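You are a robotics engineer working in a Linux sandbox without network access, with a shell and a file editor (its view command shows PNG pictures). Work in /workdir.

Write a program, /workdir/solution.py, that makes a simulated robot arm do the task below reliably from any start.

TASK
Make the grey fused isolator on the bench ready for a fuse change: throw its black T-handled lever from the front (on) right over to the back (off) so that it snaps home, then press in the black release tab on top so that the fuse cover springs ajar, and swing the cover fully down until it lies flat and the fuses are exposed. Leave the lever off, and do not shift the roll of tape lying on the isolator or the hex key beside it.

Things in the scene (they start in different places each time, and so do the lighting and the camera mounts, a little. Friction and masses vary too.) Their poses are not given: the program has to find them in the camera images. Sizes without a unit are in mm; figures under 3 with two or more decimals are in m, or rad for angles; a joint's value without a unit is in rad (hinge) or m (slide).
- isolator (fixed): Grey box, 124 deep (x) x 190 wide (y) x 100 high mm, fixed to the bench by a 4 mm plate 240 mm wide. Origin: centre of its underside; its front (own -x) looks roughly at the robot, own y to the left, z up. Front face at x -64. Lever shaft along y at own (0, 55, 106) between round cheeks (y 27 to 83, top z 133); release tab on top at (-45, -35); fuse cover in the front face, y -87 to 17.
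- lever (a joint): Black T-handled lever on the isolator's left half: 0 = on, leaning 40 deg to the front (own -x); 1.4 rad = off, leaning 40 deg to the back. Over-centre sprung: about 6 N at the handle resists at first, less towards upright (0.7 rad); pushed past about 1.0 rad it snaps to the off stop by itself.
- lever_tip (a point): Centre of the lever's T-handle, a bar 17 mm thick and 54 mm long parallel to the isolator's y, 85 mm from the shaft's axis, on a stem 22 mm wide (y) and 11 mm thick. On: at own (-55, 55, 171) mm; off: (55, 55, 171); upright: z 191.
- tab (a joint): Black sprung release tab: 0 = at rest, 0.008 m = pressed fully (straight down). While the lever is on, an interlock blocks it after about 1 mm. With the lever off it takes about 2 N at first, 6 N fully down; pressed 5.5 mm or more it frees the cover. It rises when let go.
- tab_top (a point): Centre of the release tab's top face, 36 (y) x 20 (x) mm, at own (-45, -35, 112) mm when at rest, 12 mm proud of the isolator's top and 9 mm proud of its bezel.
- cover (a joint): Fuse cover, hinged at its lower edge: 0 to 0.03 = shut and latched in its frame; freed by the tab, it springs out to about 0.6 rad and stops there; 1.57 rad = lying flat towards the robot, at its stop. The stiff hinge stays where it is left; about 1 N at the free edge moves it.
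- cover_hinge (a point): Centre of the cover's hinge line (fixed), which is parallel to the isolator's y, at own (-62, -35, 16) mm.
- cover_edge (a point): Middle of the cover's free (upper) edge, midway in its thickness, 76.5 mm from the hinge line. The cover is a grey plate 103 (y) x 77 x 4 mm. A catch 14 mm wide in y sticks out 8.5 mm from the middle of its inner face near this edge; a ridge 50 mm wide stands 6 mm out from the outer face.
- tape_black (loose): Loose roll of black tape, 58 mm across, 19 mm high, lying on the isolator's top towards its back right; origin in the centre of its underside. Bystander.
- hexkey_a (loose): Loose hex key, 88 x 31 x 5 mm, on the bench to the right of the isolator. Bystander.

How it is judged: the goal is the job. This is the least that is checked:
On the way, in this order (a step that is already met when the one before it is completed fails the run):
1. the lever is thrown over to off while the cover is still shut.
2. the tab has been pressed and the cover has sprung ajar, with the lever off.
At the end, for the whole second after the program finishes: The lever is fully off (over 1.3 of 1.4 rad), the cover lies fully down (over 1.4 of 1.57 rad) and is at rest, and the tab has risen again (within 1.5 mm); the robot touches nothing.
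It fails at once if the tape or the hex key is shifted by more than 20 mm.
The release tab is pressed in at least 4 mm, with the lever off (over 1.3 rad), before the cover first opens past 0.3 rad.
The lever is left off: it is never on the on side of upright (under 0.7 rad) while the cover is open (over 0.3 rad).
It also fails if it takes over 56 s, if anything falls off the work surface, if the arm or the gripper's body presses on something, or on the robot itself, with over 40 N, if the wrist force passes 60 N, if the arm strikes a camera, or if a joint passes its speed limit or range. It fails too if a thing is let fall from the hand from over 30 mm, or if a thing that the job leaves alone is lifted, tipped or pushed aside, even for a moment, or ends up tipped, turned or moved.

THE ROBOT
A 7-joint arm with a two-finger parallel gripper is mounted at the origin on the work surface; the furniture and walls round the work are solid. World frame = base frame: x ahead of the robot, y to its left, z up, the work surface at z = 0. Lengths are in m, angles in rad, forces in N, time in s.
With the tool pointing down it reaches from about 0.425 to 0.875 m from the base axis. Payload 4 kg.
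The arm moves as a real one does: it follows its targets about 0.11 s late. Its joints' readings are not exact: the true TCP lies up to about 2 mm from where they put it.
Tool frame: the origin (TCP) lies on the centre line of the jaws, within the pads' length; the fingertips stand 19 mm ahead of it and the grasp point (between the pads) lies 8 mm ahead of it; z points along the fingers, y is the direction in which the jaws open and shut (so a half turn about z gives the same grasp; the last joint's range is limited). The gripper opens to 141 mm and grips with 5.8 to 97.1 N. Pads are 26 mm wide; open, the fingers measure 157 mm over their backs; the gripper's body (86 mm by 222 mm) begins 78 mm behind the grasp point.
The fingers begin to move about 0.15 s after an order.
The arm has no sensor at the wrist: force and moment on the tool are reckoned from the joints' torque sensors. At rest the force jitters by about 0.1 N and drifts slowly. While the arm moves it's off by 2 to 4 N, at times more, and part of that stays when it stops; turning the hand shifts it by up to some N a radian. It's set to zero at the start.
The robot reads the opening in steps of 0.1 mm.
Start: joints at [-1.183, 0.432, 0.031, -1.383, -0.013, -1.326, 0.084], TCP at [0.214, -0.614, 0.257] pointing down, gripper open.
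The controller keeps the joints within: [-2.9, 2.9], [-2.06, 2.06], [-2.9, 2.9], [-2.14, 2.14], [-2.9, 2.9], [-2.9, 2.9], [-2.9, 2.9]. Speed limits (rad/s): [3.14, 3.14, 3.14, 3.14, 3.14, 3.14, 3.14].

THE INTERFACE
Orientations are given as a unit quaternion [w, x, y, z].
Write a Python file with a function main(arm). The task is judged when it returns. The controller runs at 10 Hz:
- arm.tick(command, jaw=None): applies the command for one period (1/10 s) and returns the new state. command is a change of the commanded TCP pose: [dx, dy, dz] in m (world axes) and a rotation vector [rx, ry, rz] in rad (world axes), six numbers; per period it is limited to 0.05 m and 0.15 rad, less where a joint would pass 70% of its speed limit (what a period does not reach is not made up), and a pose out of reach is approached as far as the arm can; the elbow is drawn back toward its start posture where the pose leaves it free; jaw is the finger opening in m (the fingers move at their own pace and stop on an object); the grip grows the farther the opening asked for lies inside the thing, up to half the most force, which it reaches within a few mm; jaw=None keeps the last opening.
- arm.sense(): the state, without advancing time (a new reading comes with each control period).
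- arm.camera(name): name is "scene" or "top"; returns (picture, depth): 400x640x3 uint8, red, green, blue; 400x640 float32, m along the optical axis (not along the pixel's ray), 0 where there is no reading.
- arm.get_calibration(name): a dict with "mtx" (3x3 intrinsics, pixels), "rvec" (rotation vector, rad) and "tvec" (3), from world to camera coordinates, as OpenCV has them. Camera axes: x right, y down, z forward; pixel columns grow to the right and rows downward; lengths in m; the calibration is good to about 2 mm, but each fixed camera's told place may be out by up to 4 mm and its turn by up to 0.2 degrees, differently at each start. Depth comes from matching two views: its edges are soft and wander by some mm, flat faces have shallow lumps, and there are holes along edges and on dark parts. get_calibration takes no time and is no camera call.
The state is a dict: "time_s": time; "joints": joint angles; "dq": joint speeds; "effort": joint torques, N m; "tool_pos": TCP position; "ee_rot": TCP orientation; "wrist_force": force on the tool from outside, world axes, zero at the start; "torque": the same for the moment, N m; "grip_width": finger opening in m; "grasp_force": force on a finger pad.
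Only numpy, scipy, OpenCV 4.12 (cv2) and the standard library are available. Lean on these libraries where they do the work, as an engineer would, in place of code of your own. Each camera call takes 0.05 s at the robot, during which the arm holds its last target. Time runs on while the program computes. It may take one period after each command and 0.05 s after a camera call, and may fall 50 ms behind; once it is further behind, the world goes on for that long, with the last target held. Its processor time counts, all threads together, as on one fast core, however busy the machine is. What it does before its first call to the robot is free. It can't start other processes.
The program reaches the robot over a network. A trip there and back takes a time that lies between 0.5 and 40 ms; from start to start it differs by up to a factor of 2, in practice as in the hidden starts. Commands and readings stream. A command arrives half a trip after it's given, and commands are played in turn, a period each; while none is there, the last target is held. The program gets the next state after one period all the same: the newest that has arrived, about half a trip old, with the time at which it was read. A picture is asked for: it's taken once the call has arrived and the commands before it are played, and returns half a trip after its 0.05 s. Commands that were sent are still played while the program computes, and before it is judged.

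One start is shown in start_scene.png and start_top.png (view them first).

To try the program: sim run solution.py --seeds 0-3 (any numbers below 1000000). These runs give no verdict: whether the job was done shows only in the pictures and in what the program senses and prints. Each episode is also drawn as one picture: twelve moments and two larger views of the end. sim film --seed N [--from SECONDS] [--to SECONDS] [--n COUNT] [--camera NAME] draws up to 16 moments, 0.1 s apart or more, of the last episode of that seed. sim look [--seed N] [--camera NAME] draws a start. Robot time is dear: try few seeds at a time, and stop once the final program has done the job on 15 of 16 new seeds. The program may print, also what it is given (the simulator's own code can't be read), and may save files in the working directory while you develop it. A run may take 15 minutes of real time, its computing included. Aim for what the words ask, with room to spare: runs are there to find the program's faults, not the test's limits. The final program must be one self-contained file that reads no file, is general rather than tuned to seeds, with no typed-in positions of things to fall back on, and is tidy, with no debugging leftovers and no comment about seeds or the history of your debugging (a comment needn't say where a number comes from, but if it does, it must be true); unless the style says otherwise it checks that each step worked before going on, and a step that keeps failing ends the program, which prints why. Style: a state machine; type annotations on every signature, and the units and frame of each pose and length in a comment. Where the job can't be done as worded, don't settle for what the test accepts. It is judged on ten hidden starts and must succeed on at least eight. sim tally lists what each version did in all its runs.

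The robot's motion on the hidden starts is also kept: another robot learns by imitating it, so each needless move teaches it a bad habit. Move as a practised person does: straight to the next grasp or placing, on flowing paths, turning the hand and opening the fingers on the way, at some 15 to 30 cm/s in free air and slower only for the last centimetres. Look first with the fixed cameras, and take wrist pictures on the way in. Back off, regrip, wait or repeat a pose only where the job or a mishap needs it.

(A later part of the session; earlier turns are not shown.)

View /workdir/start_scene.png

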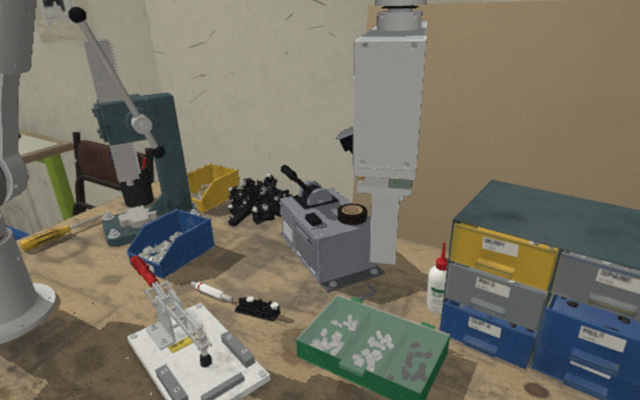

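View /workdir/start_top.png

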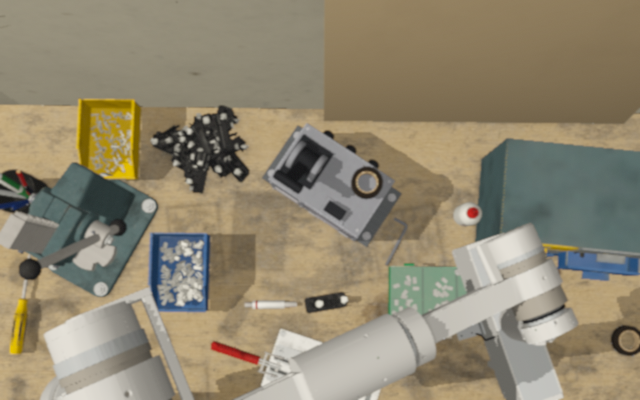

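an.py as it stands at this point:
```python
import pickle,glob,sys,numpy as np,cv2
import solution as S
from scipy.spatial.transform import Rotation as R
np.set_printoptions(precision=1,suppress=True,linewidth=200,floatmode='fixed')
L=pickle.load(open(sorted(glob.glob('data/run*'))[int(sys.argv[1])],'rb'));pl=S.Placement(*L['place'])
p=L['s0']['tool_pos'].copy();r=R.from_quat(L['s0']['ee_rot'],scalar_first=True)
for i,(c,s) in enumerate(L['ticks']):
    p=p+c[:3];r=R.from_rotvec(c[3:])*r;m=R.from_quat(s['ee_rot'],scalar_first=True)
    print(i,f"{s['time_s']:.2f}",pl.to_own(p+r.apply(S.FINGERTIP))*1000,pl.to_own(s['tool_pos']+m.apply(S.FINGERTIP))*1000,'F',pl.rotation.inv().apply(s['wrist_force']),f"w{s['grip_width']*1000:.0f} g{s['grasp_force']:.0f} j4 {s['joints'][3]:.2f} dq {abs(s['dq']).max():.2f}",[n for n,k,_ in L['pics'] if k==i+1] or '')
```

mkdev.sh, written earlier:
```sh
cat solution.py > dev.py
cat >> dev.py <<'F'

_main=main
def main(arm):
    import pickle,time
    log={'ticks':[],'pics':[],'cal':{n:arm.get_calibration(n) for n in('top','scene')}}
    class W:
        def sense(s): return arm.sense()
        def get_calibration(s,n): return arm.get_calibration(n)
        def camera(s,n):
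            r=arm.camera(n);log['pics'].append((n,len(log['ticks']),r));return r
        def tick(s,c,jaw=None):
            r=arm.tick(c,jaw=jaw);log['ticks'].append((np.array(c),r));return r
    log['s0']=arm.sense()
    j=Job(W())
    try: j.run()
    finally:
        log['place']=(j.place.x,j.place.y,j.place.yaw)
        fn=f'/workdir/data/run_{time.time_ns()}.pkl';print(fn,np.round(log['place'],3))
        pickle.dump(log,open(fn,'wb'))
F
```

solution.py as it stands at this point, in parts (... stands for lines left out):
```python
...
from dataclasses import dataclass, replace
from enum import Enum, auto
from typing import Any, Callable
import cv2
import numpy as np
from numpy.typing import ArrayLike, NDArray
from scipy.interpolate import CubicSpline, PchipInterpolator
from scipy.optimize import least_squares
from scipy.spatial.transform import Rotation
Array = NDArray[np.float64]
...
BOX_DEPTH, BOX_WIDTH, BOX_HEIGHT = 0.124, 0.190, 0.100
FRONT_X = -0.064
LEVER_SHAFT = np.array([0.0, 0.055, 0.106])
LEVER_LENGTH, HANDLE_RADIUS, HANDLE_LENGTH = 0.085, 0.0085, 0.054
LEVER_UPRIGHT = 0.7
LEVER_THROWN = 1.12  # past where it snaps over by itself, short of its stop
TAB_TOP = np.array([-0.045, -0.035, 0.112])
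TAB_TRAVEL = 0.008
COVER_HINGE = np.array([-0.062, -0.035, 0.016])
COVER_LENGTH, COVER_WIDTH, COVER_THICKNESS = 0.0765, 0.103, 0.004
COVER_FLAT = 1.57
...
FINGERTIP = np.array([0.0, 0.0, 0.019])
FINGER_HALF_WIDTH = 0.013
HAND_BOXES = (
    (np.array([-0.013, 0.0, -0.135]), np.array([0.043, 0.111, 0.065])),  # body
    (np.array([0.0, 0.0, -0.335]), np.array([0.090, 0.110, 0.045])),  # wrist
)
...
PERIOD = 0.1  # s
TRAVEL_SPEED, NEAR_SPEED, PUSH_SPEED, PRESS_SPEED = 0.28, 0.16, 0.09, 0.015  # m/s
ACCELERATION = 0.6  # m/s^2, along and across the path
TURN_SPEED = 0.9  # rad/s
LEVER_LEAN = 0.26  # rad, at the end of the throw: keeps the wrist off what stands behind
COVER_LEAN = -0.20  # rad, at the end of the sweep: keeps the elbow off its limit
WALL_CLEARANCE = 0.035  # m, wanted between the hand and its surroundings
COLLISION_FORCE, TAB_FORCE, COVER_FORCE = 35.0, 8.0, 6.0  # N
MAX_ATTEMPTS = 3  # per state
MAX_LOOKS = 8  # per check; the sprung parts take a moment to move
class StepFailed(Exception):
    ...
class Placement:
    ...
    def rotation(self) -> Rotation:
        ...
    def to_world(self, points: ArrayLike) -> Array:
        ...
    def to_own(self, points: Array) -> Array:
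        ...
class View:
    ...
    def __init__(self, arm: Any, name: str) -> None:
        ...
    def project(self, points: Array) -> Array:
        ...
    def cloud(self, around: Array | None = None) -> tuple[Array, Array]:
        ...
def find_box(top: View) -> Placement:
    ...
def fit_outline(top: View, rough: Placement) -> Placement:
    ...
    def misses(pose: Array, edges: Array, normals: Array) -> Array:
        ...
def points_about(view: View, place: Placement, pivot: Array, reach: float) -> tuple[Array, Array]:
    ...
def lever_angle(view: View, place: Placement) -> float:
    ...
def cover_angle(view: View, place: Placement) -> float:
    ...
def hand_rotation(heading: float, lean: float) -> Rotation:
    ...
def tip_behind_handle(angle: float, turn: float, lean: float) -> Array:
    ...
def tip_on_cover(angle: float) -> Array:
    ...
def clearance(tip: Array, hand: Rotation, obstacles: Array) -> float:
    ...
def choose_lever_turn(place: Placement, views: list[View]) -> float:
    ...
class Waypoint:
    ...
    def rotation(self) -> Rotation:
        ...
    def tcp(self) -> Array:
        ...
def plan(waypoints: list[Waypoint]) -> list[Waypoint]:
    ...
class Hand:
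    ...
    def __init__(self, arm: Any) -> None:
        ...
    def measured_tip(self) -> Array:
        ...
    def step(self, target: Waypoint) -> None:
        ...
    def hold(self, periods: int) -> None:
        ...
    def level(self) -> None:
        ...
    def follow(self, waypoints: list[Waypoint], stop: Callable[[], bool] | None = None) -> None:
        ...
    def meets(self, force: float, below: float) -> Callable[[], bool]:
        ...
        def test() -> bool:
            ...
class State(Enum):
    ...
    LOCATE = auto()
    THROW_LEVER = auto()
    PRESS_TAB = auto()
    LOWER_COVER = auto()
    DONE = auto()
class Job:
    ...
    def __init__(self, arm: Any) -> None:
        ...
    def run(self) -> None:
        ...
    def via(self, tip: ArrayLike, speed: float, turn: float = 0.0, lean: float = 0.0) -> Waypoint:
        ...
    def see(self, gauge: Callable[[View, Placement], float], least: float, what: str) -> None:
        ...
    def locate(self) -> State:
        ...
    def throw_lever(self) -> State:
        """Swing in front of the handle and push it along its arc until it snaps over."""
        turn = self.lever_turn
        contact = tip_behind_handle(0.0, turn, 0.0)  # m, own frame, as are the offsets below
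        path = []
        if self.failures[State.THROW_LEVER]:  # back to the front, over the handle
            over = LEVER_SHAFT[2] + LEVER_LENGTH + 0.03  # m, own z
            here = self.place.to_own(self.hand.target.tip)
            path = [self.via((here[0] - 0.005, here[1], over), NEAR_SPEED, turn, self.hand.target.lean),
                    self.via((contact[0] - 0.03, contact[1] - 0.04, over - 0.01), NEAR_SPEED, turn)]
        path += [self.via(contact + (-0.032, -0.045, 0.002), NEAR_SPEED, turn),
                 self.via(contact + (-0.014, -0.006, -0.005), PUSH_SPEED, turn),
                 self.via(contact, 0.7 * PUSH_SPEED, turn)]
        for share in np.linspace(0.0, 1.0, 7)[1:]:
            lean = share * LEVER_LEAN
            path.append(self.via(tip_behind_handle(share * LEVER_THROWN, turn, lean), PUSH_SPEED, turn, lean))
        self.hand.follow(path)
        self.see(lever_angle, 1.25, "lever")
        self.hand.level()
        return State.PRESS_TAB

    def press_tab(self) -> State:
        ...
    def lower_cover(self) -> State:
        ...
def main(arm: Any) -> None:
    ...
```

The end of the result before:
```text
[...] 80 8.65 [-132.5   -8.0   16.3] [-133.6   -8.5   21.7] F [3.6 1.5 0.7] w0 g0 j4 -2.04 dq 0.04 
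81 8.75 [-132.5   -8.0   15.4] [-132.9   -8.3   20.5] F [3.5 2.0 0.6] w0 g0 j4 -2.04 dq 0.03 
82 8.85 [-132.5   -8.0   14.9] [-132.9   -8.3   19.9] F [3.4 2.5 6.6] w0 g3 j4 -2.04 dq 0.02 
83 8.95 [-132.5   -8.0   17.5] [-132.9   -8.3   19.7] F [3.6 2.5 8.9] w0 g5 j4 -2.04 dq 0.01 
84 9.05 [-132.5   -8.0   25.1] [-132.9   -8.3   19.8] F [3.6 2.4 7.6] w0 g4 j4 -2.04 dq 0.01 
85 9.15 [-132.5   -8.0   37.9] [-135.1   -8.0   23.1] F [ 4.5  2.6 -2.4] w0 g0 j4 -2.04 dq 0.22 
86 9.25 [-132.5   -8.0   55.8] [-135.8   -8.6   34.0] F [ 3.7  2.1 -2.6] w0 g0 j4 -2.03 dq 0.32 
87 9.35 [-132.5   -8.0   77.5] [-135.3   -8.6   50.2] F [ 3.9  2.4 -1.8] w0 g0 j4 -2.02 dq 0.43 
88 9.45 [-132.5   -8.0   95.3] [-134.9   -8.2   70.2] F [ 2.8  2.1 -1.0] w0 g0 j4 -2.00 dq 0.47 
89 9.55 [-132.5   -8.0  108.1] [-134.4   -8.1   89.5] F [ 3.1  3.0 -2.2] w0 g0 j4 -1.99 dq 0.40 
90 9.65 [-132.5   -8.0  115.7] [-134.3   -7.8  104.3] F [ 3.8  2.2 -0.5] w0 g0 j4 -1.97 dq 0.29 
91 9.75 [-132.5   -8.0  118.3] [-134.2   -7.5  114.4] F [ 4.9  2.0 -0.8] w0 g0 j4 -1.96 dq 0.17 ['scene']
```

```bash
cd /workdir; sed -i 's/self.see(lever_angle, 1.25, "lever")/self.see(lever_angle, 1.2, "lever")/' solution.py; sh mkdev.sh; cat >> dev.py <<'E'

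_follow=Hand.follow
_n=[0]
def follow(self,wps,stop=None):
    _n[0]+=1
    if _n[0]==1: wps=wps[:-4]
    if _n[0]==3: wps=wps[:-2]
    if _n[0]==5: wps=wps[:-5]
    _follow(self,wps,stop)
Hand.follow=follow
E
sim run dev.py --seeds 4; python3 sm.py 1; cat solution.py
```

View /workdir/pics/film_13_8.png

```text
seed 4: ran (20.99 s, 0.08 s of it while the program computed)
  peaks (forces smoothed over 0.04 s; joint_speed as a share of its limit): {'wrist_N': 13.41, 'joint_speed': 0.2}
  printed:
    THROW_LEVER failed: the lever is seen at 0.36 rad, not past 1.2 rad
    PRESS_TAB failed: the cover is seen at 0.00 rad, not past 0.3 rad
    LOWER_COVER failed: the cover is seen at 0.91 rad, not past 1.45 rad
    Done: the lever is off and the cover lies flat.
    /workdir/data/run_1799217662254816032.pkl [ 0.495 -0.362 -0.995]
seed 4 drawn, picture: /workdir/pics/film_14_4.png
1 run
[ 0.49 -0.36 -0.99] r 0.613 F [ 5. 14.  5.  7.] zmin 63.0 19.9 j4 -1.91 axis gaps [0.17 0.15 0.13] 
    [(33, 0.24, 0.0), (34, 0.28, 0.0), (35, 0.29, 0.0), (36, 0.33, 0.0), (37, 0.36, 0.0), (38, 0.36, 0.0), (39, 0.36, 0.0), (40, 0.36, 0.0), (74, 1.15, 0.0), (75, 1.37, 0.0), (85, 1.38, 0.0), (86, 1.38, 0.0), (87, 1.38, 0.0), (88, 1.38, 0.0), (89, 1.37, 0.0), (90, 1.37, 0.0), (91, 1.38, 0.0), (92, 1.38, 0.0), (107, 1.37, 0.0), (108, 1.38, 0.0), (109, 1.38, 0.35), (130, 1.38, 0.92), (131, 1.38, 0.93), (132, 1.37, 0.92), (133, 1.37, 0.89), (134, 1.37, 0.9), (135, 1.37, 0.91), (136, 1.37, 0.92), (137, 1.38, 0.91), (169, 1.39, 1.57)]
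"""Make the fused isolator ready for a fuse change.

The shut fingers serve as one fingertip: they throw the lever, press the release
tab and sweep the cover down. The top camera finds the isolator, and the scene
camera checks each step.

Units: m, rad, N, s. Frames:
  world - the robot's base: x ahead, y left, z up, the bench at z = 0.
  own   - the isolator's: origin under its centre, x to its back, y left, z up.
  tool  - origin at the TCP, z along the fingers, y along the jaws' travel.
"""
from dataclasses import dataclass, replace
from enum import Enum, auto
from typing import Any, Callable

import cv2
import numpy as np
from numpy.typing import ArrayLike, NDArray
from scipy.interpolate import CubicSpline, PchipInterpolator
from scipy.optimize import least_squares
from scipy.spatial.transform import Rotation

Array = NDArray[np.float64]

# The isolator: lengths in m, own frame; joint angles in rad.
BOX_DEPTH, BOX_WIDTH, BOX_HEIGHT = 0.124, 0.190, 0.100
FRONT_X = -0.064
LEVER_SHAFT = np.array([0.0, 0.055, 0.106])
LEVER_LENGTH, HANDLE_RADIUS, HANDLE_LENGTH = 0.085, 0.0085, 0.054
LEVER_UPRIGHT = 0.7
LEVER_THROWN = 1.12  # past where it snaps over by itself, short of its stop
TAB_TOP = np.array([-0.045, -0.035, 0.112])
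TAB_TRAVEL = 0.008
COVER_HINGE = np.array([-0.062, -0.035, 0.016])
COVER_LENGTH, COVER_WIDTH, COVER_THICKNESS = 0.0765, 0.103, 0.004
COVER_FLAT = 1.57

# The hand: m, tool frame. A box is given by its centre and its half sizes.
FINGERTIP = np.array([0.0, 0.0, 0.019])
FINGER_HALF_WIDTH = 0.013
HAND_BOXES = (
    (np.array([-0.013, 0.0, -0.135]), np.array([0.043, 0.111, 0.065])),  # body
    (np.array([0.0, 0.0, -0.335]), np.array([0.090, 0.110, 0.045])),  # wrist
)

# Motion.
PERIOD = 0.1  # s
TRAVEL_SPEED, NEAR_SPEED, PUSH_SPEED, PRESS_SPEED = 0.28, 0.16, 0.09, 0.015  # m/s
ACCELERATION = 0.6  # m/s^2, along and across the path
TURN_SPEED = 0.9  # rad/s
LEVER_LEAN = 0.26  # rad, at the end of the throw: keeps the wrist off what stands behind
COVER_LEAN = -0.20  # rad, at the end of the sweep: keeps the elbow off its limit
WALL_CLEARANCE = 0.035  # m, wanted between the hand and its surroundings
COLLISION_FORCE, TAB_FORCE, COVER_FORCE = 35.0, 8.0, 6.0  # N
MAX_ATTEMPTS = 3  # per state
MAX_LOOKS = 8  # per check; the sprung parts take a moment to move


class StepFailed(Exception):
    """A step did not have its effect; the message says why."""


@dataclass(frozen=True)
class Placement:
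    """The isolator's pose in the world: x, y in m, yaw about z in rad."""

    x: float
    y: float
    yaw: float

    @property
    def rotation(self) -> Rotation:
        """Turn from own axes to world axes."""
        return Rotation.from_euler("z", self.yaw)

    def to_world(self, points: ArrayLike) -> Array:
        """Points in m, own frame -> m, world frame."""
        return self.rotation.apply(points) + (self.x, self.y, 0.0)

    def to_own(self, points: Array) -> Array:
        """Points in m, world frame -> m, own frame."""
        return (points - (self.x, self.y, 0.0)) @ self.rotation.as_matrix()


# ------------------------------------------------------------------ perception


class View:
    """One picture of a fixed camera, with its depth and calibration."""

    def __init__(self, arm: Any, name: str) -> None:
        self.picture, self.depth = arm.camera(name)
        calibration = arm.get_calibration(name)
        self.mtx, self.rvec, self.tvec = (
            np.asarray(calibration[key], float) for key in ("mtx", "rvec", "tvec"))

    def project(self, points: Array) -> Array:
        """Points in m, world frame -> pixels (column, row)."""
        return cv2.projectPoints(points, self.rvec, self.tvec, self.mtx, None)[0][:, 0]

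    def cloud(self, around: Array | None = None) -> tuple[Array, Array]:
        """Seen points (m, world frame) and their brightness (0 to 255).

        With `around` (points in m, world frame), only their part of the picture.
        """
        valid = self.depth > 0
        if around is not None:
            window = np.zeros(valid.shape, np.uint8)
            cv2.rectangle(window, cv2.boundingRect(self.project(around).astype(np.int32)), 1, -1)
            valid &= window > 0
        rows, cols = np.nonzero(valid)
        rays = np.column_stack([cols, rows, np.ones(len(rows))]) @ np.linalg.inv(self.mtx).T
        points = (rays * self.depth[valid][:, None] - self.tvec) @ cv2.Rodrigues(self.rvec)[0]
        return points, cv2.cvtColor(self.picture, cv2.COLOR_RGB2GRAY)[valid]


def find_box(top: View) -> Placement:
    """Rough pose of the isolator: the raised patch whose size is that of its top."""
    cell, reach = 0.003, 1.0  # m; the map covers world x and y within +-reach
    points, _ = top.cloud()
    height = points[:, 2] - np.median(points[np.abs(points[:, 2]) < 0.025, 2])  # m over the bench
    raised = points[(height > BOX_HEIGHT - 0.02) & (height < BOX_HEIGHT + 0.1), :2]
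    cols, rows = np.round((raised[np.abs(raised).max(axis=1) < reach] + reach) / cell).astype(int).T
    mask = np.zeros((int(2 * reach / cell) + 2,) * 2, np.uint8)
    mask[rows, cols] = 1
    mask = cv2.morphologyEx(mask, cv2.MORPH_CLOSE, np.ones((5, 5), np.uint8))
    mask = cv2.morphologyEx(mask, cv2.MORPH_OPEN, cv2.getStructuringElement(cv2.MORPH_ELLIPSE, (21, 21)))

    best, least_misfit = None, 0.04  # misfit in m, both sides together
    for contour in cv2.findContours(mask, cv2.RETR_EXTERNAL, cv2.CHAIN_APPROX_SIMPLE)[0]:
        centre, (depth, width), degrees = cv2.minAreaRect(contour)
        if depth > width:
            depth, width, degrees = width, depth, degrees + 90
        misfit = abs(depth * cell - BOX_DEPTH) + abs(width * cell - BOX_WIDTH)
        if misfit < least_misfit:
            x, y = np.array(centre) * cell - reach  # m, world frame
            bearing = np.arctan2(y, x)  # the front looks roughly at the robot
            yaw = bearing + (np.radians(degrees) - bearing + np.pi / 2) % np.pi - np.pi / 2
            best, least_misfit = Placement(x, y, yaw), misfit
    if best is None:
        raise StepFailed("nothing of the isolator's size is in the top view")
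    return best


def fit_outline(top: View, rough: Placement) -> Placement:
    """Refine the pose by fitting the rim of the top face to the picture's edges."""
    corners = np.array([[-1, -1, 2], [1, -1, 2], [1, 1, 2], [-1, 1, 2]]) / 2
    corners = corners * (BOX_DEPTH, BOX_WIDTH, BOX_HEIGHT)  # m, own frame
    sides = np.roll(corners, -1, axis=0) - corners
    shares = np.linspace(0.06, 0.94, 30)
    rim = (corners + shares[:, None, None] * sides).reshape(-1, 3)  # m, own frame
    along = np.tile(sides, (len(shares), 1))
    picture = cv2.GaussianBlur(top.picture.astype(np.float32), (0, 0), 0.7)

    def misses(pose: Array, edges: Array, normals: Array) -> Array:
        """Pixels between the rim at pose (x, y in m, yaw in rad; world) and the edges."""
        return np.sum((top.project(Placement(*pose).to_world(rim)) - edges) * normals, axis=1)

    place = rough
    for search in (5, 3, 2):  # pixels to either side of the rim
        pixels = top.project(place.to_world(rim))
        normals = (top.project(place.to_world(rim + 0.01 * along)) - pixels)[:, ::-1] * (1, -1)
        normals /= np.linalg.norm(normals, axis=1, keepdims=True)
        offsets = np.linspace(-search, search, 8 * search + 1)
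        probes = (pixels[:, None] + offsets[:, None] * normals[:, None]).astype(np.float32)
        profiles = cv2.remap(picture, probes, None, cv2.INTER_CUBIC)
        contrast = np.linalg.norm(np.gradient(profiles, axis=1), axis=2)
        edges = pixels + offsets[contrast.argmax(axis=1), None] * normals
        fit = least_squares(misses, (place.x, place.y, place.yaw), args=(edges, normals),
                            loss="cauchy", f_scale=0.7, x_scale=(0.001, 0.001, 0.01))
        place = Placement(*fit.x)
    if np.mean(np.abs(fit.fun) < 1.0) < 0.55:
        raise StepFailed("the isolator's outline does not match the top view")
    return place


def points_about(view: View, place: Placement, pivot: Array, reach: float) -> tuple[Array, Array]:
    """Seen points near a pivot (m, own frame), relative to it, and their brightness.

    `reach` (m) is how far from the pivot they are wanted.
    """
    cube = np.array([[x, y, z] for x in (-1, 1) for y in (-1, 1) for z in (0, 1)]) * reach
    points, brightness = view.cloud(place.to_world(pivot + cube))
    return place.to_own(points) - pivot, brightness


def lever_angle(view: View, place: Placement) -> float:
    """The lever's angle in rad (0 = on), from the black points on its handle's circle; nan if unseen."""
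    points, brightness = points_about(view, place, LEVER_SHAFT, LEVER_LENGTH + 0.015)
    x, y, z = points.T
    handle = ((np.abs(np.hypot(x, z) - LEVER_LENGTH) < 0.02) & (z > 0.035)
              & (np.abs(y) < HANDLE_LENGTH / 2 + 0.01) & (brightness < 80))
    if handle.sum() < 15:
        return np.nan
    return float(np.median(np.arctan2(x[handle], z[handle]))) + LEVER_UPRIGHT


def cover_angle(view: View, place: Placement) -> float:
    """The cover's angle in rad, from the points in its swing; 0 if none stands out."""
    x, y, z = points_about(view, place, COVER_HINGE, COVER_LENGTH + 0.04)[0].T
    height = z + COVER_HINGE[2]  # m, world z
    z = z - np.median(height[np.abs(height) < 0.011])  # levelled on the bench
    radius = np.hypot(x, z)
    plate = ((radius > 0.04) & (radius < COVER_LENGTH) & (np.abs(y) < COVER_WIDTH / 2)
             & (x < -0.015) & (z > -COVER_HINGE[2] / 2))
    if plate.sum() < 50:
        return 0.0
    return float(np.median(np.arctan2(-x[plate], z[plate]) + COVER_THICKNESS / 2 / radius[plate]))


# -------------------------------------------------------------------- geometry


def hand_rotation(heading: float, lean: float) -> Rotation:
    """Tool orientation with the fingers down.

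    Tool x points along `heading` (rad about z), and the wrist leans back from
    that direction by `lean` (rad).
    """
    return Rotation.from_euler("ZYX", (heading, -lean, np.pi))


def tip_behind_handle(angle: float, turn: float, lean: float) -> Array:
    """Fingertip position (m, own frame) at which the fingers' side meets the handle.

    `angle` is the lever's; `turn` (from own x) and `lean` are the hand's; all in rad.
    The fingers rise a little faster than the handle, so that friction helps it up.
    """
    overlap = np.interp(angle, (0.0, LEVER_UPRIGHT), (0.026, 0.014))  # m below the handle's centre
    handle = LEVER_SHAFT + Rotation.from_euler("y", angle - LEVER_UPRIGHT).apply((0.0, 0.0, LEVER_LENGTH))
    fingers = hand_rotation(turn, lean).apply((0.0, 0.0, 1.0))
    push = np.cross(fingers, (0.0, 1.0, 0.0))
    return handle + overlap * fingers - (FINGER_HALF_WIDTH + HANDLE_RADIUS) * push / np.linalg.norm(push)


def tip_on_cover(angle: float) -> Array:
    """Fingertip position (m, own frame) on the cover's free edge at `angle` (rad).

    The tip keeps pace with the edge, so that friction cannot jam the steep cover.
    """
    beside_catch = 0.027  # m along own y
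    inset = np.interp(angle, (0.95, COVER_FLAT), (0.001, 0.006))  # m along own x
    edge = Rotation.from_euler("y", -angle).apply((COVER_THICKNESS / 2, 0.0, COVER_LENGTH))
    return COVER_HINGE + edge + (inset, beside_catch, 0.0)


def clearance(tip: Array, hand: Rotation, obstacles: Array) -> float:
    """Gap in m from the hand to the obstacles, disregarding a few stray points.

    The fingertip, the hand's orientation and the obstacle points are in the world (m).
    """
    points = (obstacles - tip) @ hand.as_matrix() + FINGERTIP  # m, tool frame
    gaps = np.min([np.linalg.norm(np.maximum(np.abs(points - centre) - half, 0.0), axis=1)
                   for centre, half in HAND_BOXES], axis=0)
    strays = 20
    return float(np.partition(gaps, strays)[strays]) if len(gaps) > strays else np.inf


def choose_lever_turn(place: Placement, views: list[View]) -> float:
    """The least turn of the hand from own x (rad) that leaves it room to end the throw."""
    points = np.vstack([view.cloud()[0][::2] for view in views])  # m, world frame
    x, y, z = (place.to_own(points) - LEVER_SHAFT).T
    obstacles = points[(np.hypot(x, y) < 0.25) & (z > LEVER_LENGTH + 0.02)]
    gaps = {}  # m, by turn
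    for turn in sorted(np.linspace(-0.75, 0.75, 11), key=abs):
        tip = place.to_world(tip_behind_handle(LEVER_THROWN, turn, LEVER_LEAN))
        gaps[turn] = clearance(tip, hand_rotation(place.yaw + turn, LEVER_LEAN), obstacles)
        if gaps[turn] >= WALL_CLEARANCE:
            return turn
    turn = max(gaps, key=gaps.get)
    if gaps[turn] < 0.01:
        raise StepFailed("there is no room for the hand behind the lever")
    return turn


# ---------------------------------------------------------------------- motion


@dataclass(frozen=True)
class Waypoint:
    """A pose of the hand, and the speed to pass it with."""

    tip: Array  # m, world frame
    heading: float  # rad about world z, see hand_rotation
    lean: float  # rad, see hand_rotation
    speed: float = TRAVEL_SPEED  # m/s, at most

    @property
    def rotation(self) -> Rotation:
        """The tool's orientation in the world."""
        return hand_rotation(self.heading, self.lean)

    @property
    def tcp(self) -> Array:
        """The TCP's position: m, world frame."""
        return self.tip - self.rotation.apply(FINGERTIP)


def plan(waypoints: list[Waypoint]) -> list[Waypoint]:
    """One pose per period on a smooth path through the waypoints, from rest to rest."""
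    knots = np.array([waypoint.tip for waypoint in waypoints])  # m, world frame
    chords = np.maximum(np.linalg.norm(np.diff(knots, axis=0), axis=1), 1e-4)
    marks = np.concatenate([[0.0], np.cumsum(chords)])  # m along the path
    tips = CubicSpline(marks, knots, bc_type="natural")
    angles = PchipInterpolator(marks, [(waypoint.heading, waypoint.lean) for waypoint in waypoints])

    s, ds = np.linspace(0.0, marks[-1], 400, retstep=True)
    square = np.min([  # of the speed: as asked for, as bends allow, as the turning allows
        np.interp(s, marks, [waypoint.speed ** 2 for waypoint in waypoints]),
        ACCELERATION / np.maximum(np.linalg.norm(tips(s, 2), axis=1), 1e-6),
        (TURN_SPEED / np.maximum(np.linalg.norm(angles(s, 1), axis=1), 1e-6)) ** 2,
    ], axis=0)
    square[[0, -1]] = 0.0
    ramp = 2 * ACCELERATION * s  # the square changes no faster than this
    square = np.minimum(np.minimum.accumulate(square - ramp) + ramp,
                        np.minimum.accumulate((square + ramp)[::-1])[::-1] - ramp)
    speed = np.sqrt(np.maximum(square, 0.0))
    times = np.concatenate([[0.0], np.cumsum(2 * ds / (speed[1:] + speed[:-1]))])
    ticks = np.linspace(0.0, times[-1], int(np.ceil(times[-1] / PERIOD)) + 1)[1:]
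    stations = np.interp(ticks, times, s)
    return [Waypoint(tip, heading, lean) for tip, (heading, lean) in zip(tips(stations), angles(stations))]


class Hand:
    """Moves the shut fingers' tip along smooth paths while watching the force on it."""

    def __init__(self, arm: Any) -> None:
        self.arm = arm
        self.state = arm.sense()
        heading = Rotation.from_quat(self.state["ee_rot"], scalar_first=True).as_euler("ZYX")[0]
        self.target = Waypoint(self.measured_tip(), heading, 0.0)  # as last commanded
        self.heights: list[tuple[float, float]] = []  # commanded and reported tip; m, world z

    def measured_tip(self) -> Array:
        """The fingertip as the joints report it: m, world frame."""
        rotation = Rotation.from_quat(self.state["ee_rot"], scalar_first=True)
        return self.state["tool_pos"] + rotation.apply(FINGERTIP)

    def step(self, target: Waypoint) -> None:
        """Command a pose for one period."""
        turn = (target.rotation * self.target.rotation.inv()).as_rotvec()
        self.state = self.arm.tick(np.concatenate([target.tcp - self.target.tcp, turn]), jaw=0.0)
        self.target = target
        self.heights.append((target.tip[2], self.measured_tip()[2]))

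    def hold(self, periods: int) -> None:
        """Keep the target."""
        for _ in range(periods):
            self.step(self.target)

    def level(self) -> None:
        """Take out the standing height error that the motion so far has shown."""
        commanded, reported = np.array(self.heights).T
        due = (commanded[:-2] + commanded[1:-1]) / 2  # readings lag by about 1.5 periods
        error = np.median(reported[2:] - due)  # m
        self.target = replace(self.target, tip=self.target.tip + (0.0, 0.0, error))
        self.heights.clear()

    def follow(self, waypoints: list[Waypoint], stop: Callable[[], bool] | None = None) -> None:
        """Pass through the waypoints, or go along them until `stop` says so."""
        for target in plan([self.target] + waypoints):
            self.step(target)
            force = np.linalg.norm(self.state["wrist_force"])
            if force > COLLISION_FORCE:
                self.step(replace(target, tip=self.measured_tip()))
                self.hold(3)
                raise StepFailed(f"the hand met {force:.0f} N on its way")
            if stop is not None and stop():
                return

    def meets(self, force: float, below: float) -> Callable[[], bool]:
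        """A test for a rise of `force` (N) in the upward push on the fingers.

        The rise counts from the last reading above the height `below` (m, world z).
        """
        before = self.state["wrist_force"][2]

        def test() -> bool:
            """Whether the newest reading shows the rise."""
            nonlocal before
            if self.measured_tip()[2] > below:
                before = self.state["wrist_force"][2]
            return self.state["wrist_force"][2] - before > force

        return test


# --------------------------------------------------------------- state machine


class State(Enum):
    """The steps of the job, in their order."""

    LOCATE = auto()
    THROW_LEVER = auto()
    PRESS_TAB = auto()
    LOWER_COVER = auto()
    DONE = auto()


class Job:
    """Each state does one step and checks it; it returns the next or raises StepFailed."""

    place: Placement
    lever_turn: float  # rad, the hand's heading from own x for the throw

    def __init__(self, arm: Any) -> None:
        self.arm = arm
        self.hand = Hand(arm)
        self.failures = dict.fromkeys(State, 0)

    def run(self) -> None:
        """Step through the states; one that keeps failing ends the job."""
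        steps = {State.LOCATE: self.locate, State.THROW_LEVER: self.throw_lever,
                 State.PRESS_TAB: self.press_tab, State.LOWER_COVER: self.lower_cover}
        state = State.LOCATE
        while state is not State.DONE:
            try:
                state = steps[state]()
            except StepFailed as reason:
                self.failures[state] += 1
                print(f"{state.name} failed: {reason}")
                if self.failures[state] == MAX_ATTEMPTS:
                    print(f"Giving up: {state.name} failed {MAX_ATTEMPTS} times.")
                    return
        print("Done: the lever is off and the cover lies flat.")

    def via(self, tip: ArrayLike, speed: float, turn: float = 0.0, lean: float = 0.0) -> Waypoint:
        """A waypoint: fingertip in m, own frame; speed in m/s; turn from own x and lean in rad."""
        return Waypoint(self.place.to_world(tip), self.place.yaw + turn, lean, speed)

    def see(self, gauge: Callable[[View, Placement], float], least: float, what: str) -> None:
        """Watch a part in the scene camera until its angle has passed `least` (rad)."""
        for _ in range(MAX_LOOKS):
            angle = gauge(View(self.arm, "scene"), self.place)
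            if angle > least:
                return
            self.hand.hold(1)
        raise StepFailed(f"the {what} is seen at {angle:.2f} rad, not past {least} rad")

    def locate(self) -> State:
        """Find the isolator, and a heading of the hand that fits behind its lever."""
        top, scene = View(self.arm, "top"), View(self.arm, "scene")
        self.place = fit_outline(top, find_box(top))
        self.lever_turn = choose_lever_turn(self.place, [top, scene])
        return State.THROW_LEVER

    def throw_lever(self) -> State:
        """Swing in front of the handle and push it along its arc until it snaps over."""
        turn = self.lever_turn
        contact = tip_behind_handle(0.0, turn, 0.0)  # m, own frame, as are the offsets below
        path = []
        if self.failures[State.THROW_LEVER]:  # back to the front, over the handle
            over = LEVER_SHAFT[2] + LEVER_LENGTH + 0.03  # m, own z
            here = self.place.to_own(self.hand.target.tip)
            path = [self.via((here[0] - 0.005, here[1], over), NEAR_SPEED, turn, self.hand.target.lean),
                    self.via((contact[0] - 0.03, contact[1] - 0.04, over - 0.01), NEAR_SPEED, turn)]
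        path += [self.via(contact + (-0.032, -0.045, 0.002), NEAR_SPEED, turn),
                 self.via(contact + (-0.014, -0.006, -0.005), PUSH_SPEED, turn),
                 self.via(contact, 0.7 * PUSH_SPEED, turn)]
        for share in np.linspace(0.0, 1.0, 7)[1:]:
            lean = share * LEVER_LEAN
            path.append(self.via(tip_behind_handle(share * LEVER_THROWN, turn, lean), PUSH_SPEED, turn, lean))
        self.hand.follow(path)
        self.see(lever_angle, 1.2, "lever")
        self.hand.level()
        return State.PRESS_TAB

    def press_tab(self) -> State:
        """Come down on the tab and press it to its stop; the cover must spring out."""
        path = [self.via(TAB_TOP + (0.002, 0.006, 0.024), NEAR_SPEED),  # offsets in m, own frame
                self.via(TAB_TOP + (0.0, 0.0, 0.003), 0.04),
                self.via(TAB_TOP - (0.0, 0.0, 0.005), PRESS_SPEED),
                self.via(TAB_TOP - (0.0, 0.0, TAB_TRAVEL + 0.002), PRESS_SPEED / 2)]
        self.hand.follow(path, stop=self.hand.meets(TAB_FORCE, below=TAB_TOP[2] + 0.003))
        self.see(cover_angle, 0.3, "cover")
        return State.LOWER_COVER

    def lower_cover(self) -> State:
        """Hop off the tab onto the cover's edge, sweep it down to its stop and lift off."""
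        # Positions and offsets in m, own frame. Leaning, the tip touches with its back corner.
        flat = tip_on_cover(COVER_FLAT) + (0.0, 0.0, FINGER_HALF_WIDTH * abs(np.sin(COVER_LEAN)))
        entry = np.array([FRONT_X - FINGER_HALF_WIDTH - 0.010, flat[1], BOX_HEIGHT + 0.002])
        if self.failures[State.LOWER_COVER]:
            path = [self.via(entry + (-0.005, 0.0, 0.018), NEAR_SPEED)]
        else:
            path = [self.via(TAB_TOP + (-0.003, 0.002, 0.007), NEAR_SPEED),
                    self.via(TAB_TOP + (-0.025, 0.014, 0.012), NEAR_SPEED)]
        path.append(self.via(entry, NEAR_SPEED))
        for share, angle in zip(np.linspace(0.1, 0.9, 6), np.linspace(0.45, 1.28, 6)):
            path.append(self.via(tip_on_cover(angle), PUSH_SPEED, lean=share * COVER_LEAN))
        path += [self.via(flat + (0.0, 0.0, 0.007), 0.04, lean=COVER_LEAN),
                 self.via(flat + (0.0, 0.0, 0.002), PRESS_SPEED, lean=COVER_LEAN),
                 self.via(flat - (0.0, 0.0, 0.002), PRESS_SPEED / 2, lean=COVER_LEAN)]
        try:
            self.hand.follow(path, stop=self.hand.meets(COVER_FORCE, below=flat[2] + 0.007))
        finally:
            lifted = np.append(self.hand.target.tip[:2], TAB_TOP[2] + 0.01)  # m, world frame
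            self.hand.follow([replace(self.hand.target, tip=lifted)])
        self.see(cover_angle, 1.45, "cover")
        return State.DONE


def main(arm: Any) -> None:
    """Do the job with the given robot."""
    Job(arm).run()
```

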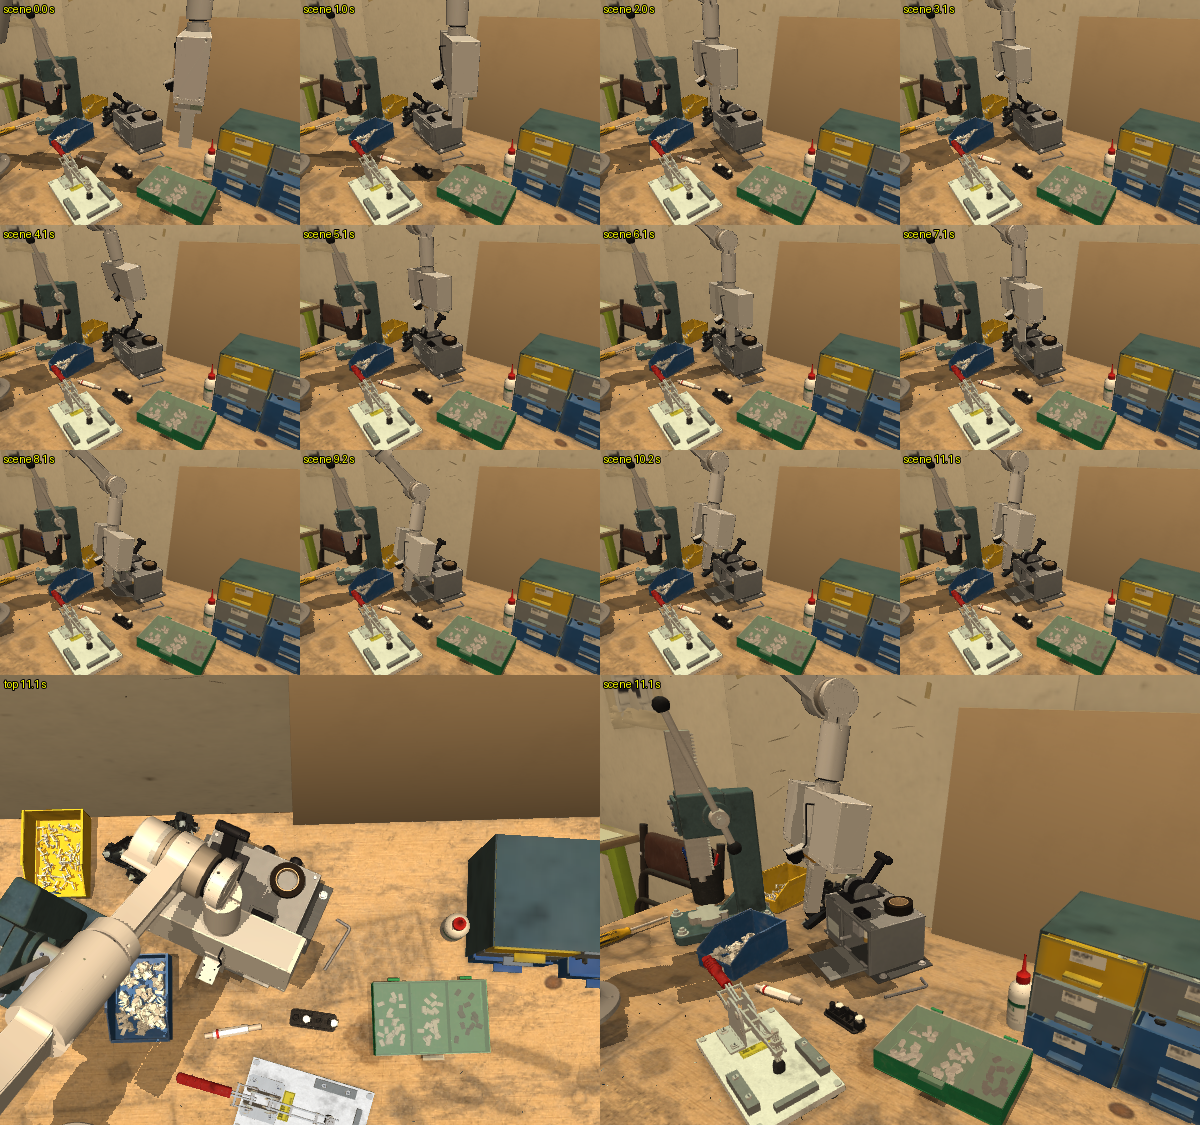

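```bash
cd /workdir; cat > gap.py <<'E'
import pickle,glob,sys,numpy as np,cv2
import solution as S
from scipy.spatial.transform import Rotation as R
np.set_printoptions(precision=3,suppress=True,linewidth=200)
tiles=[]
for f in sorted(glob.glob('data/run*'))[-int(sys.argv[1]):]:
    L=pickle.load(open(f,'rb'));pl=S.Placement(*L['place']);V=[]
    for n,k,r in L['pics'][:2]:
        class A:
            camera=lambda s,n:r
            get_calibration=lambda s,n:L['cal'][n]
        V.append(S.View(A(),n))
    out=[]
    for v in V:
        P=v.cloud()[0];P[:,2]-=np.median(P[abs(P[:,2])<.02,2]);O=pl.to_own(P)
        k=(P[:,1]>-.3)&(P[:,0]>.22)&(P[:,0]<.62)&(P[:,1]<-.06)&((O[:,1]>.115)|(O[:,0]<-.085))&(P[:,2]<.25)&(P[:,2]>.02);P=P[k];O=O[k]
        best=[]
        for c,s in L['ticks'][45:]:
            T=(P-s['tool_pos'])@R.from_quat(s['ee_rot'],scalar_first=True).as_matrix()
            g=[np.sort(np.linalg.norm(np.maximum(abs(T-c)-h,0),axis=1))[2] for c,h in(([0,0,-.135],[.03,.111,.065]),([-.04,0,-.09],[.018,.025,.025]),([0,0,-.025],[.013,.008,.044]))]
            best.append(g)
        pile=P[P[:,0]>.42];out.append((np.min(best,0),np.sort(pile[:,2])[-5].round(3)))
        if v is V[0]: Pt=P;Ot=O
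    print(np.array(L['place']),out)
    im=np.full((450,450,3),255,np.uint8)
    for o in Ot[np.argsort(Ot[:,2])]:
        cv2.circle(im,(int(300-o[1]*1200),int(150-o[0]*1200)),1,tuple(int(x) for x in cv2.applyColorMap(np.uint8([[min(255,o[2]/.12*255)]]),cv2.COLORMAP_TURBO)[0,0]),-1)
    for a,b in(((-62,-95),(62,95)),((-145,-119),(-85,103)),((-139,-87),(-62,17))): cv2.rectangle(im,(int(300-a[1]*1.2),int(150-a[0]*1.2)),(int(300-b[1]*1.2),int(150-b[0]*1.2)),(0,0,0))
    tiles.append(im)
while len(tiles)%4: tiles.append(tiles[0]*0)
cv2.imwrite('m.png',np.vstack([np.hstack(tiles[i:i+4]) for i in range(0,len(tiles),4)]))
E
python3 gap.py 8
```

View /workdir/m.png

```text
[ 0.48  -0.393 -1.044] [(array([0.039, 0.078, 0.068]), np.float64(0.107)), (array([0.034, 0.074, 0.062]), np.float64(0.103))]
[ 0.464 -0.301 -0.321] [(array([0.061, 0.099, 0.099]), np.float64(0.108)), (array([0.05 , 0.084, 0.091]), np.float64(0.122))]
[ 0.495 -0.362 -0.995] [(array([0.029, 0.06 , 0.04 ]), np.float64(0.107)), (array([0.031, 0.063, 0.04 ]), np.float64(0.114))]
[ 0.47  -0.386 -0.763] [(array([0.052, 0.108, 0.106]), np.float64(0.108)), (array([0.031, 0.11 , 0.109]), np.float64(0.142))]
[ 0.488 -0.324 -0.835] [(array([0.005, 0.076, 0.045]), np.float64(0.108)), (array([0.007, 0.07 , 0.052]), np.float64(0.156))]
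[ 0.477 -0.311 -0.875] [(array([0.005, 0.075, 0.049]), np.float64(0.107)), (array([0.004, 0.061, 0.052]), np.float64(0.11))]
[ 0.452 -0.302 -0.447] [(array([0.058, 0.079, 0.076]), np.float64(0.104)), (array([0.05 , 0.072, 0.074]), np.float64(0.105))]
[ 0.495 -0.362 -0.995] [(array([0.029, 0.061, 0.039]), np.float64(0.107)), (array([0.032, 0.063, 0.039]), np.float64(0.114))]
```

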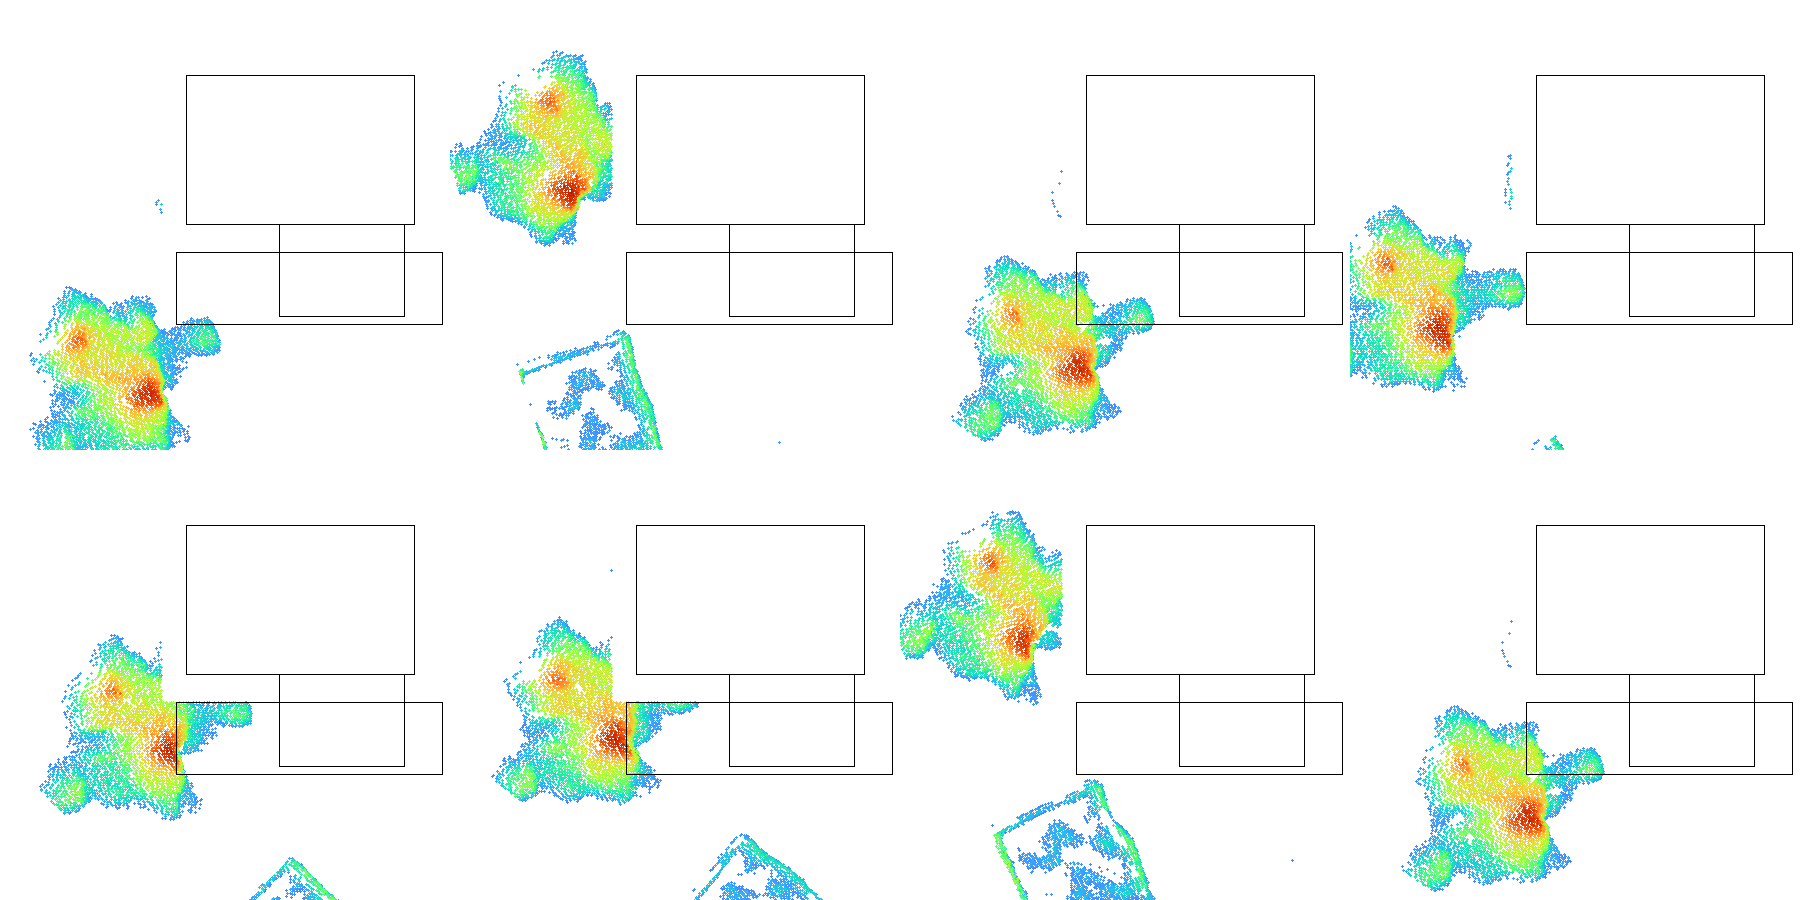

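```bash
cd /workdir; cat > ed.py <<'E'
s=open('solution.py').read()
def rep(a,b):
    global s
    assert s.count(a)==1,a
    s=s.replace(a,b)
rep("beside_catch = 0.027  # m along own y","beside_catch = -0.026  # m along own y; to the right, where the bench is clear for the hand's body")
rep("COVER_LEAN = -0.20","COVER_LEAN = -0.26")
rep("(-0.003, 0.002, 0.007)","(-0.003, -0.002, 0.007)")
rep("(-0.025, 0.014, 0.012), NEAR_SPEED)","(-0.025, -0.014, 0.012), NEAR_SPEED, lean=0.1 * COVER_LEAN)")
rep("entry + (-0.005, 0.0, 0.018), NEAR_SPEED)","entry + (-0.005, 0.0, 0.018), NEAR_SPEED, lean=0.3 * COVER_LEAN)")
rep("self.via(entry, NEAR_SPEED)","self.via(entry, NEAR_SPEED, lean=0.3 * COVER_LEAN)")
rep("np.linspace(0.1, 0.9, 6)","np.linspace(0.4, 0.95, 6)")
rep('''    """The lever's angle in rad (0 = on), from the black points on its handle's circle; nan if unseen."""''','''    """The lever's angle in rad (0 = on), from the black points of its handle; nan if unseen."""''')
open('solution.py','w').write(s)
E
python3 ed.py; sh mkdev.sh; sim run dev.py --seeds 7-10
sed -i 's/k=(P\[:,1\]>-.3)&(P\[:,0\]>.22)/k=(P[:,1]>-.7)\&(P[:,0]>.15)/; s/((O\[:,1\]>.115)|/((abs(O[:,1])>.115)|/; s/(P\[:,2\]<.25)/(P[:,2]<.19)/; s/((-145,-119),(-85,103))/((-140,-172),(-80,50))/' gap.py; python3 gap.py 4; python3 sm.py 4; python3 an.py -1 | sed -n '58,200p'
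```

```text
seed 7: ran (11.34 s, 0.08 s of it while the program computed)
  peaks (forces smoothed over 0.04 s; joint_speed as a share of its limit): {'wrist_N': 17.46, 'joint_speed': 0.2}
  printed:
    Done: the lever is off and the cover lies flat.
    /workdir/data/run_1799217834861961194.pkl [ 0.477 -0.311 -0.875]
seed 8: ran (11.15 s, 0.07 s of it while the program computed)
  peaks (forces smoothed over 0.04 s; joint_speed as a share of its limit): {'wrist_N': 18.2, 'joint_speed': 0.21}
  printed:
    Done: the lever is off and the cover lies flat.
    /workdir/data/run_1799217834888900552.pkl [ 0.452 -0.302 -0.447]
seed 9: ran (10.71 s, 0.09 s of it while the program computed)
  peaks (forces smoothed over 0.04 s; joint_speed as a share of its limit): {'wrist_N': 9.12, 'joint_speed': 0.23}
  printed:
    Done: the lever is off and the cover lies flat.
    /workdir/data/run_1799217840075859703.pkl [ 0.499 -0.391 -0.455]
seed 10: ran (11.37 s, 0.08 s of it while the program computed)
  peaks (forces smoothed over 0.04 s; joint_speed as a share of its limit): {'wrist_N': 12.49, 'joint_speed': 0.2}
  printed:
    Done: the lever is off and the cover lies flat.
    /workdir/data/run_1799217837493442627.pkl [ 0.501 -0.4   -0.942]
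seed 7 drawn, picture: /workdir/pics/film_18_7.png
seed 8 drawn, picture: /workdir/pics/film_18_8.png
seed 9 drawn, picture: /workdir/pics/film_18_9.png
seed 10 drawn, picture: /workdir/pics/film_18_10.png
4 run
[ 0.477 -0.311 -0.875] [(array([0.05 , 0.087, 0.073]), np.float64(0.19)), (array([0.044, 0.071, 0.069]), np.float64(0.19))]
[ 0.452 -0.302 -0.447] [(array([0.074, 0.117, 0.095]), np.float64(0.19)), (array([0.062, 0.113, 0.089]), np.float64(0.19))]
[ 0.501 -0.4   -0.942] [(array([0.073, 0.125, 0.123]), np.float64(0.19)), (array([0.068, 0.128, 0.101]), np.float64(0.188))]
[ 0.499 -0.391 -0.455] [(array([0.067, 0.119, 0.101]), np.float64(0.19)), (array([0.03 , 0.111, 0.082]), np.float64(0.19))]
[ 0.48 -0.31 -0.87] r 0.57 F [12. 19.  4.  9.] zmin 103.6 20.5 j4 -2.0 axis gaps [0.18 0.18 0.15] 
    [(41, 1.17, 0.0), (42, 1.38, 0.0), (60, 1.36, 0.0), (61, 1.38, 0.34), (94, 1.39, 1.6)]
[ 0.45 -0.3  -0.45] r 0.543 F [ 8. 19.  7. 10.] zmin 103.6 20.4 j4 -2.06 axis gaps [0.18 0.17 0.18] 
    [(39, 1.15, 0.0), (40, 1.38, 0.0), (58, nan, 0.0), (59, nan, 0.33), (92, nan, 1.59)]
[ 0.5  -0.4  -0.94] r 0.641 F [ 9. 13.  5.  7.] zmin 103.7 20.7 j4 -1.85 axis gaps [0.18 0.13 0.12] 
    [(39, 1.19, 0.0), (40, 1.36, 0.0), (58, 1.35, 0.0), (59, 1.36, 0.0), (60, 1.36, 0.37), (93, 1.36, 1.57)]
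[ 0.5  -0.39 -0.46] r 0.634 F [11.  8.  4.  4.] zmin 103.8 21.4 j4 -1.86 axis gaps [0.17 0.13 0.12] 
    [(37, 1.15, 0.0), (38, 1.28, 0.0), (56, nan, 0.31), (89, nan, 1.59)]
57 6.23 [-45.9 -35.8 111.8] [-45.6 -34.3 103.9] F [2.1 3.7 3.4] w0 g3 j4 -1.70 dq 0.05 
58 6.33 [-49.9 -38.0 119.1] [-48.2 -35.5 108.7] F [0.8 1.2 0.4] w0 g1 j4 -1.69 dq 0.18 
59 6.43 [-58.4 -42.5 122.8] [-53.5 -37.5 116.2] F [-1.0  1.7 -2.0] w0 g0 j4 -1.69 dq 0.17 
60 6.53 [-69.9 -48.9 122.0] [-58.7 -41.8 123.0] F [-0.6  2.1 -0.7] w0 g0 j4 -1.69 dq 0.12 
61 6.63 [-79.0 -55.1 116.2] [-67.2 -47.8 125.3] F [-1.1  2.4  0.5] w0 g0 j4 -1.70 dq 0.12 
62 6.73 [-85.3 -59.9 105.8] [-77.4 -53.9 122.3] F [-1.9  1.4 -0.2] w0 g0 j4 -1.70 dq 0.12 
63 6.83 [-88.6 -61.4  92.4] [-84.7 -60.2 114.0] F [-2.2  1.4 -0.4] w0 g0 j4 -1.71 dq 0.19 
64 6.93 [-92.5 -61.0  83.7] [-90.7 -64.9 100.9] F [-1.4 -1.0 -1.2] w0 g0 j4 -1.71 dq 0.21 
65 7.03 [-99.9 -61.0  79.3] [-94.5 -63.3  90.1] F [-1.1  0.3 -2.1] w0 g0 j4 -1.72 dq 0.12 
66 7.13 [-107.6  -61.0   74.9] [-99.4 -62.5  84.0] F [-0.5  0.9 -1.5] w0 g0 j4 -1.72 dq 0.06 
67 7.23 [-114.1  -61.0   69.1] [-106.1  -62.0   79.6] F [0.6 0.9 0.2] w0 g1 j4 -1.73 dq 0.06 
68 7.33 [-120.1  -61.0   62.7] [-112.8  -62.0   74.5] F [-0.1  0.6  2.3] w0 g2 j4 -1.73 dq 0.10 
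69 7.43 [-124.8  -61.0   55.5] [-119.7  -62.0   68.1] F [-1.0  0.3  2.2] w0 g2 j4 -1.74 dq 0.12 
70 7.53 [-128.3  -61.0   47.4] [-125.7  -62.0   60.8] F [-2.6 -0.0  3.4] w0 g2 j4 -1.74 dq 0.16 
71 7.63 [-130.8  -61.0   39.1] [-130.5  -61.6   52.4] F [-2.3 -0.4  2.5] w0 g2 j4 -1.74 dq 0.19 
72 7.73 [-132.2  -61.0   31.4] [-134.2  -60.9   43.2] F [-1.4  0.4  2.0] w0 g1 j4 -1.74 dq 0.18 
73 7.83 [-132.5  -61.0   26.3] [-135.8  -60.4   35.6] F [-1.6  0.8  0.7] w0 g1 j4 -1.74 dq 0.13 
74 7.93 [-132.5  -61.0   23.1] [-136.5  -60.2   30.4] F [-2.2  1.2  0.2] w0 g1 j4 -1.73 dq 0.08 
75 8.03 [-132.5  -61.0   21.2] [-135.1  -60.3   27.0] F [-2.1  0.9 -0.6] w0 g1 j4 -1.73 dq 0.06 
76 8.13 [-132.5  -61.0   19.8] [-133.9  -60.5   25.1] F [-2.1  1.0 -0.8] w0 g1 j4 -1.73 dq 0.04 
77 8.23 [-132.5  -61.0   18.7] [-133.2  -60.7   23.8] F [-2.7  1.1 -0.7] w0 g0 j4 -1.73 dq 0.03 
78 8.33 [-132.5  -61.0   17.8] [-132.6  -60.8   22.8] F [-2.8  0.8 -0.7] w0 g0 j4 -1.73 dq 0.02 
79 8.43 [-132.5  -61.0   17.4] [-132.3  -60.8   21.9] F [-2.6  0.7 -0.9] w0 g0 j4 -1.73 dq 0.02 
80 8.53 [-132.5  -61.0   19.9] [-132.4  -60.7   21.4] F [-2.1  0.3 -1.6] w0 g0 j4 -1.74 dq 0.00 
81 8.63 [-132.5  -61.0   27.5] [-132.6  -60.5   21.5] F [-1.4  0.7 -1.8] w0 g0 j4 -1.74 dq 0.06 
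82 8.73 [-132.5  -61.0   40.2] [-135.8  -59.6   25.9] F [-1.9  2.0 -3.1] w0 g0 j4 -1.74 dq 0.20 
83 8.83 [-132.5  -61.0   57.9] [-136.2  -60.0   38.0] F [-1.3  1.7 -2.9] w0 g0 j4 -1.73 dq 0.28 
84 8.93 [-132.5  -61.0   79.4] [-135.2  -60.7   55.6] F [-0.7  0.9 -3.4] w0 g0 j4 -1.72 dq 0.36 
85 9.03 [-132.5  -61.0   97.2] [-134.8  -61.0   76.1] F [-1.7  1.2 -2.3] w0 g0 j4 -1.70 dq 0.39 
86 9.13 [-132.5  -61.0  109.8] [-134.5  -61.2   94.8] F [-1.4  0.6 -0.5] w0 g0 j4 -1.68 dq 0.32 
87 9.23 [-132.5  -61.0  117.4] [-134.4  -61.1  108.9] F [-0.8  1.2 -0.0] w0 g0 j4 -1.67 dq 0.23 
88 9.33 [-132.5  -61.0  120.0] [-134.1  -60.9  118.0] F [-2.0  2.1 -1.2] w0 g0 j4 -1.66 dq 0.13 ['scene']
```

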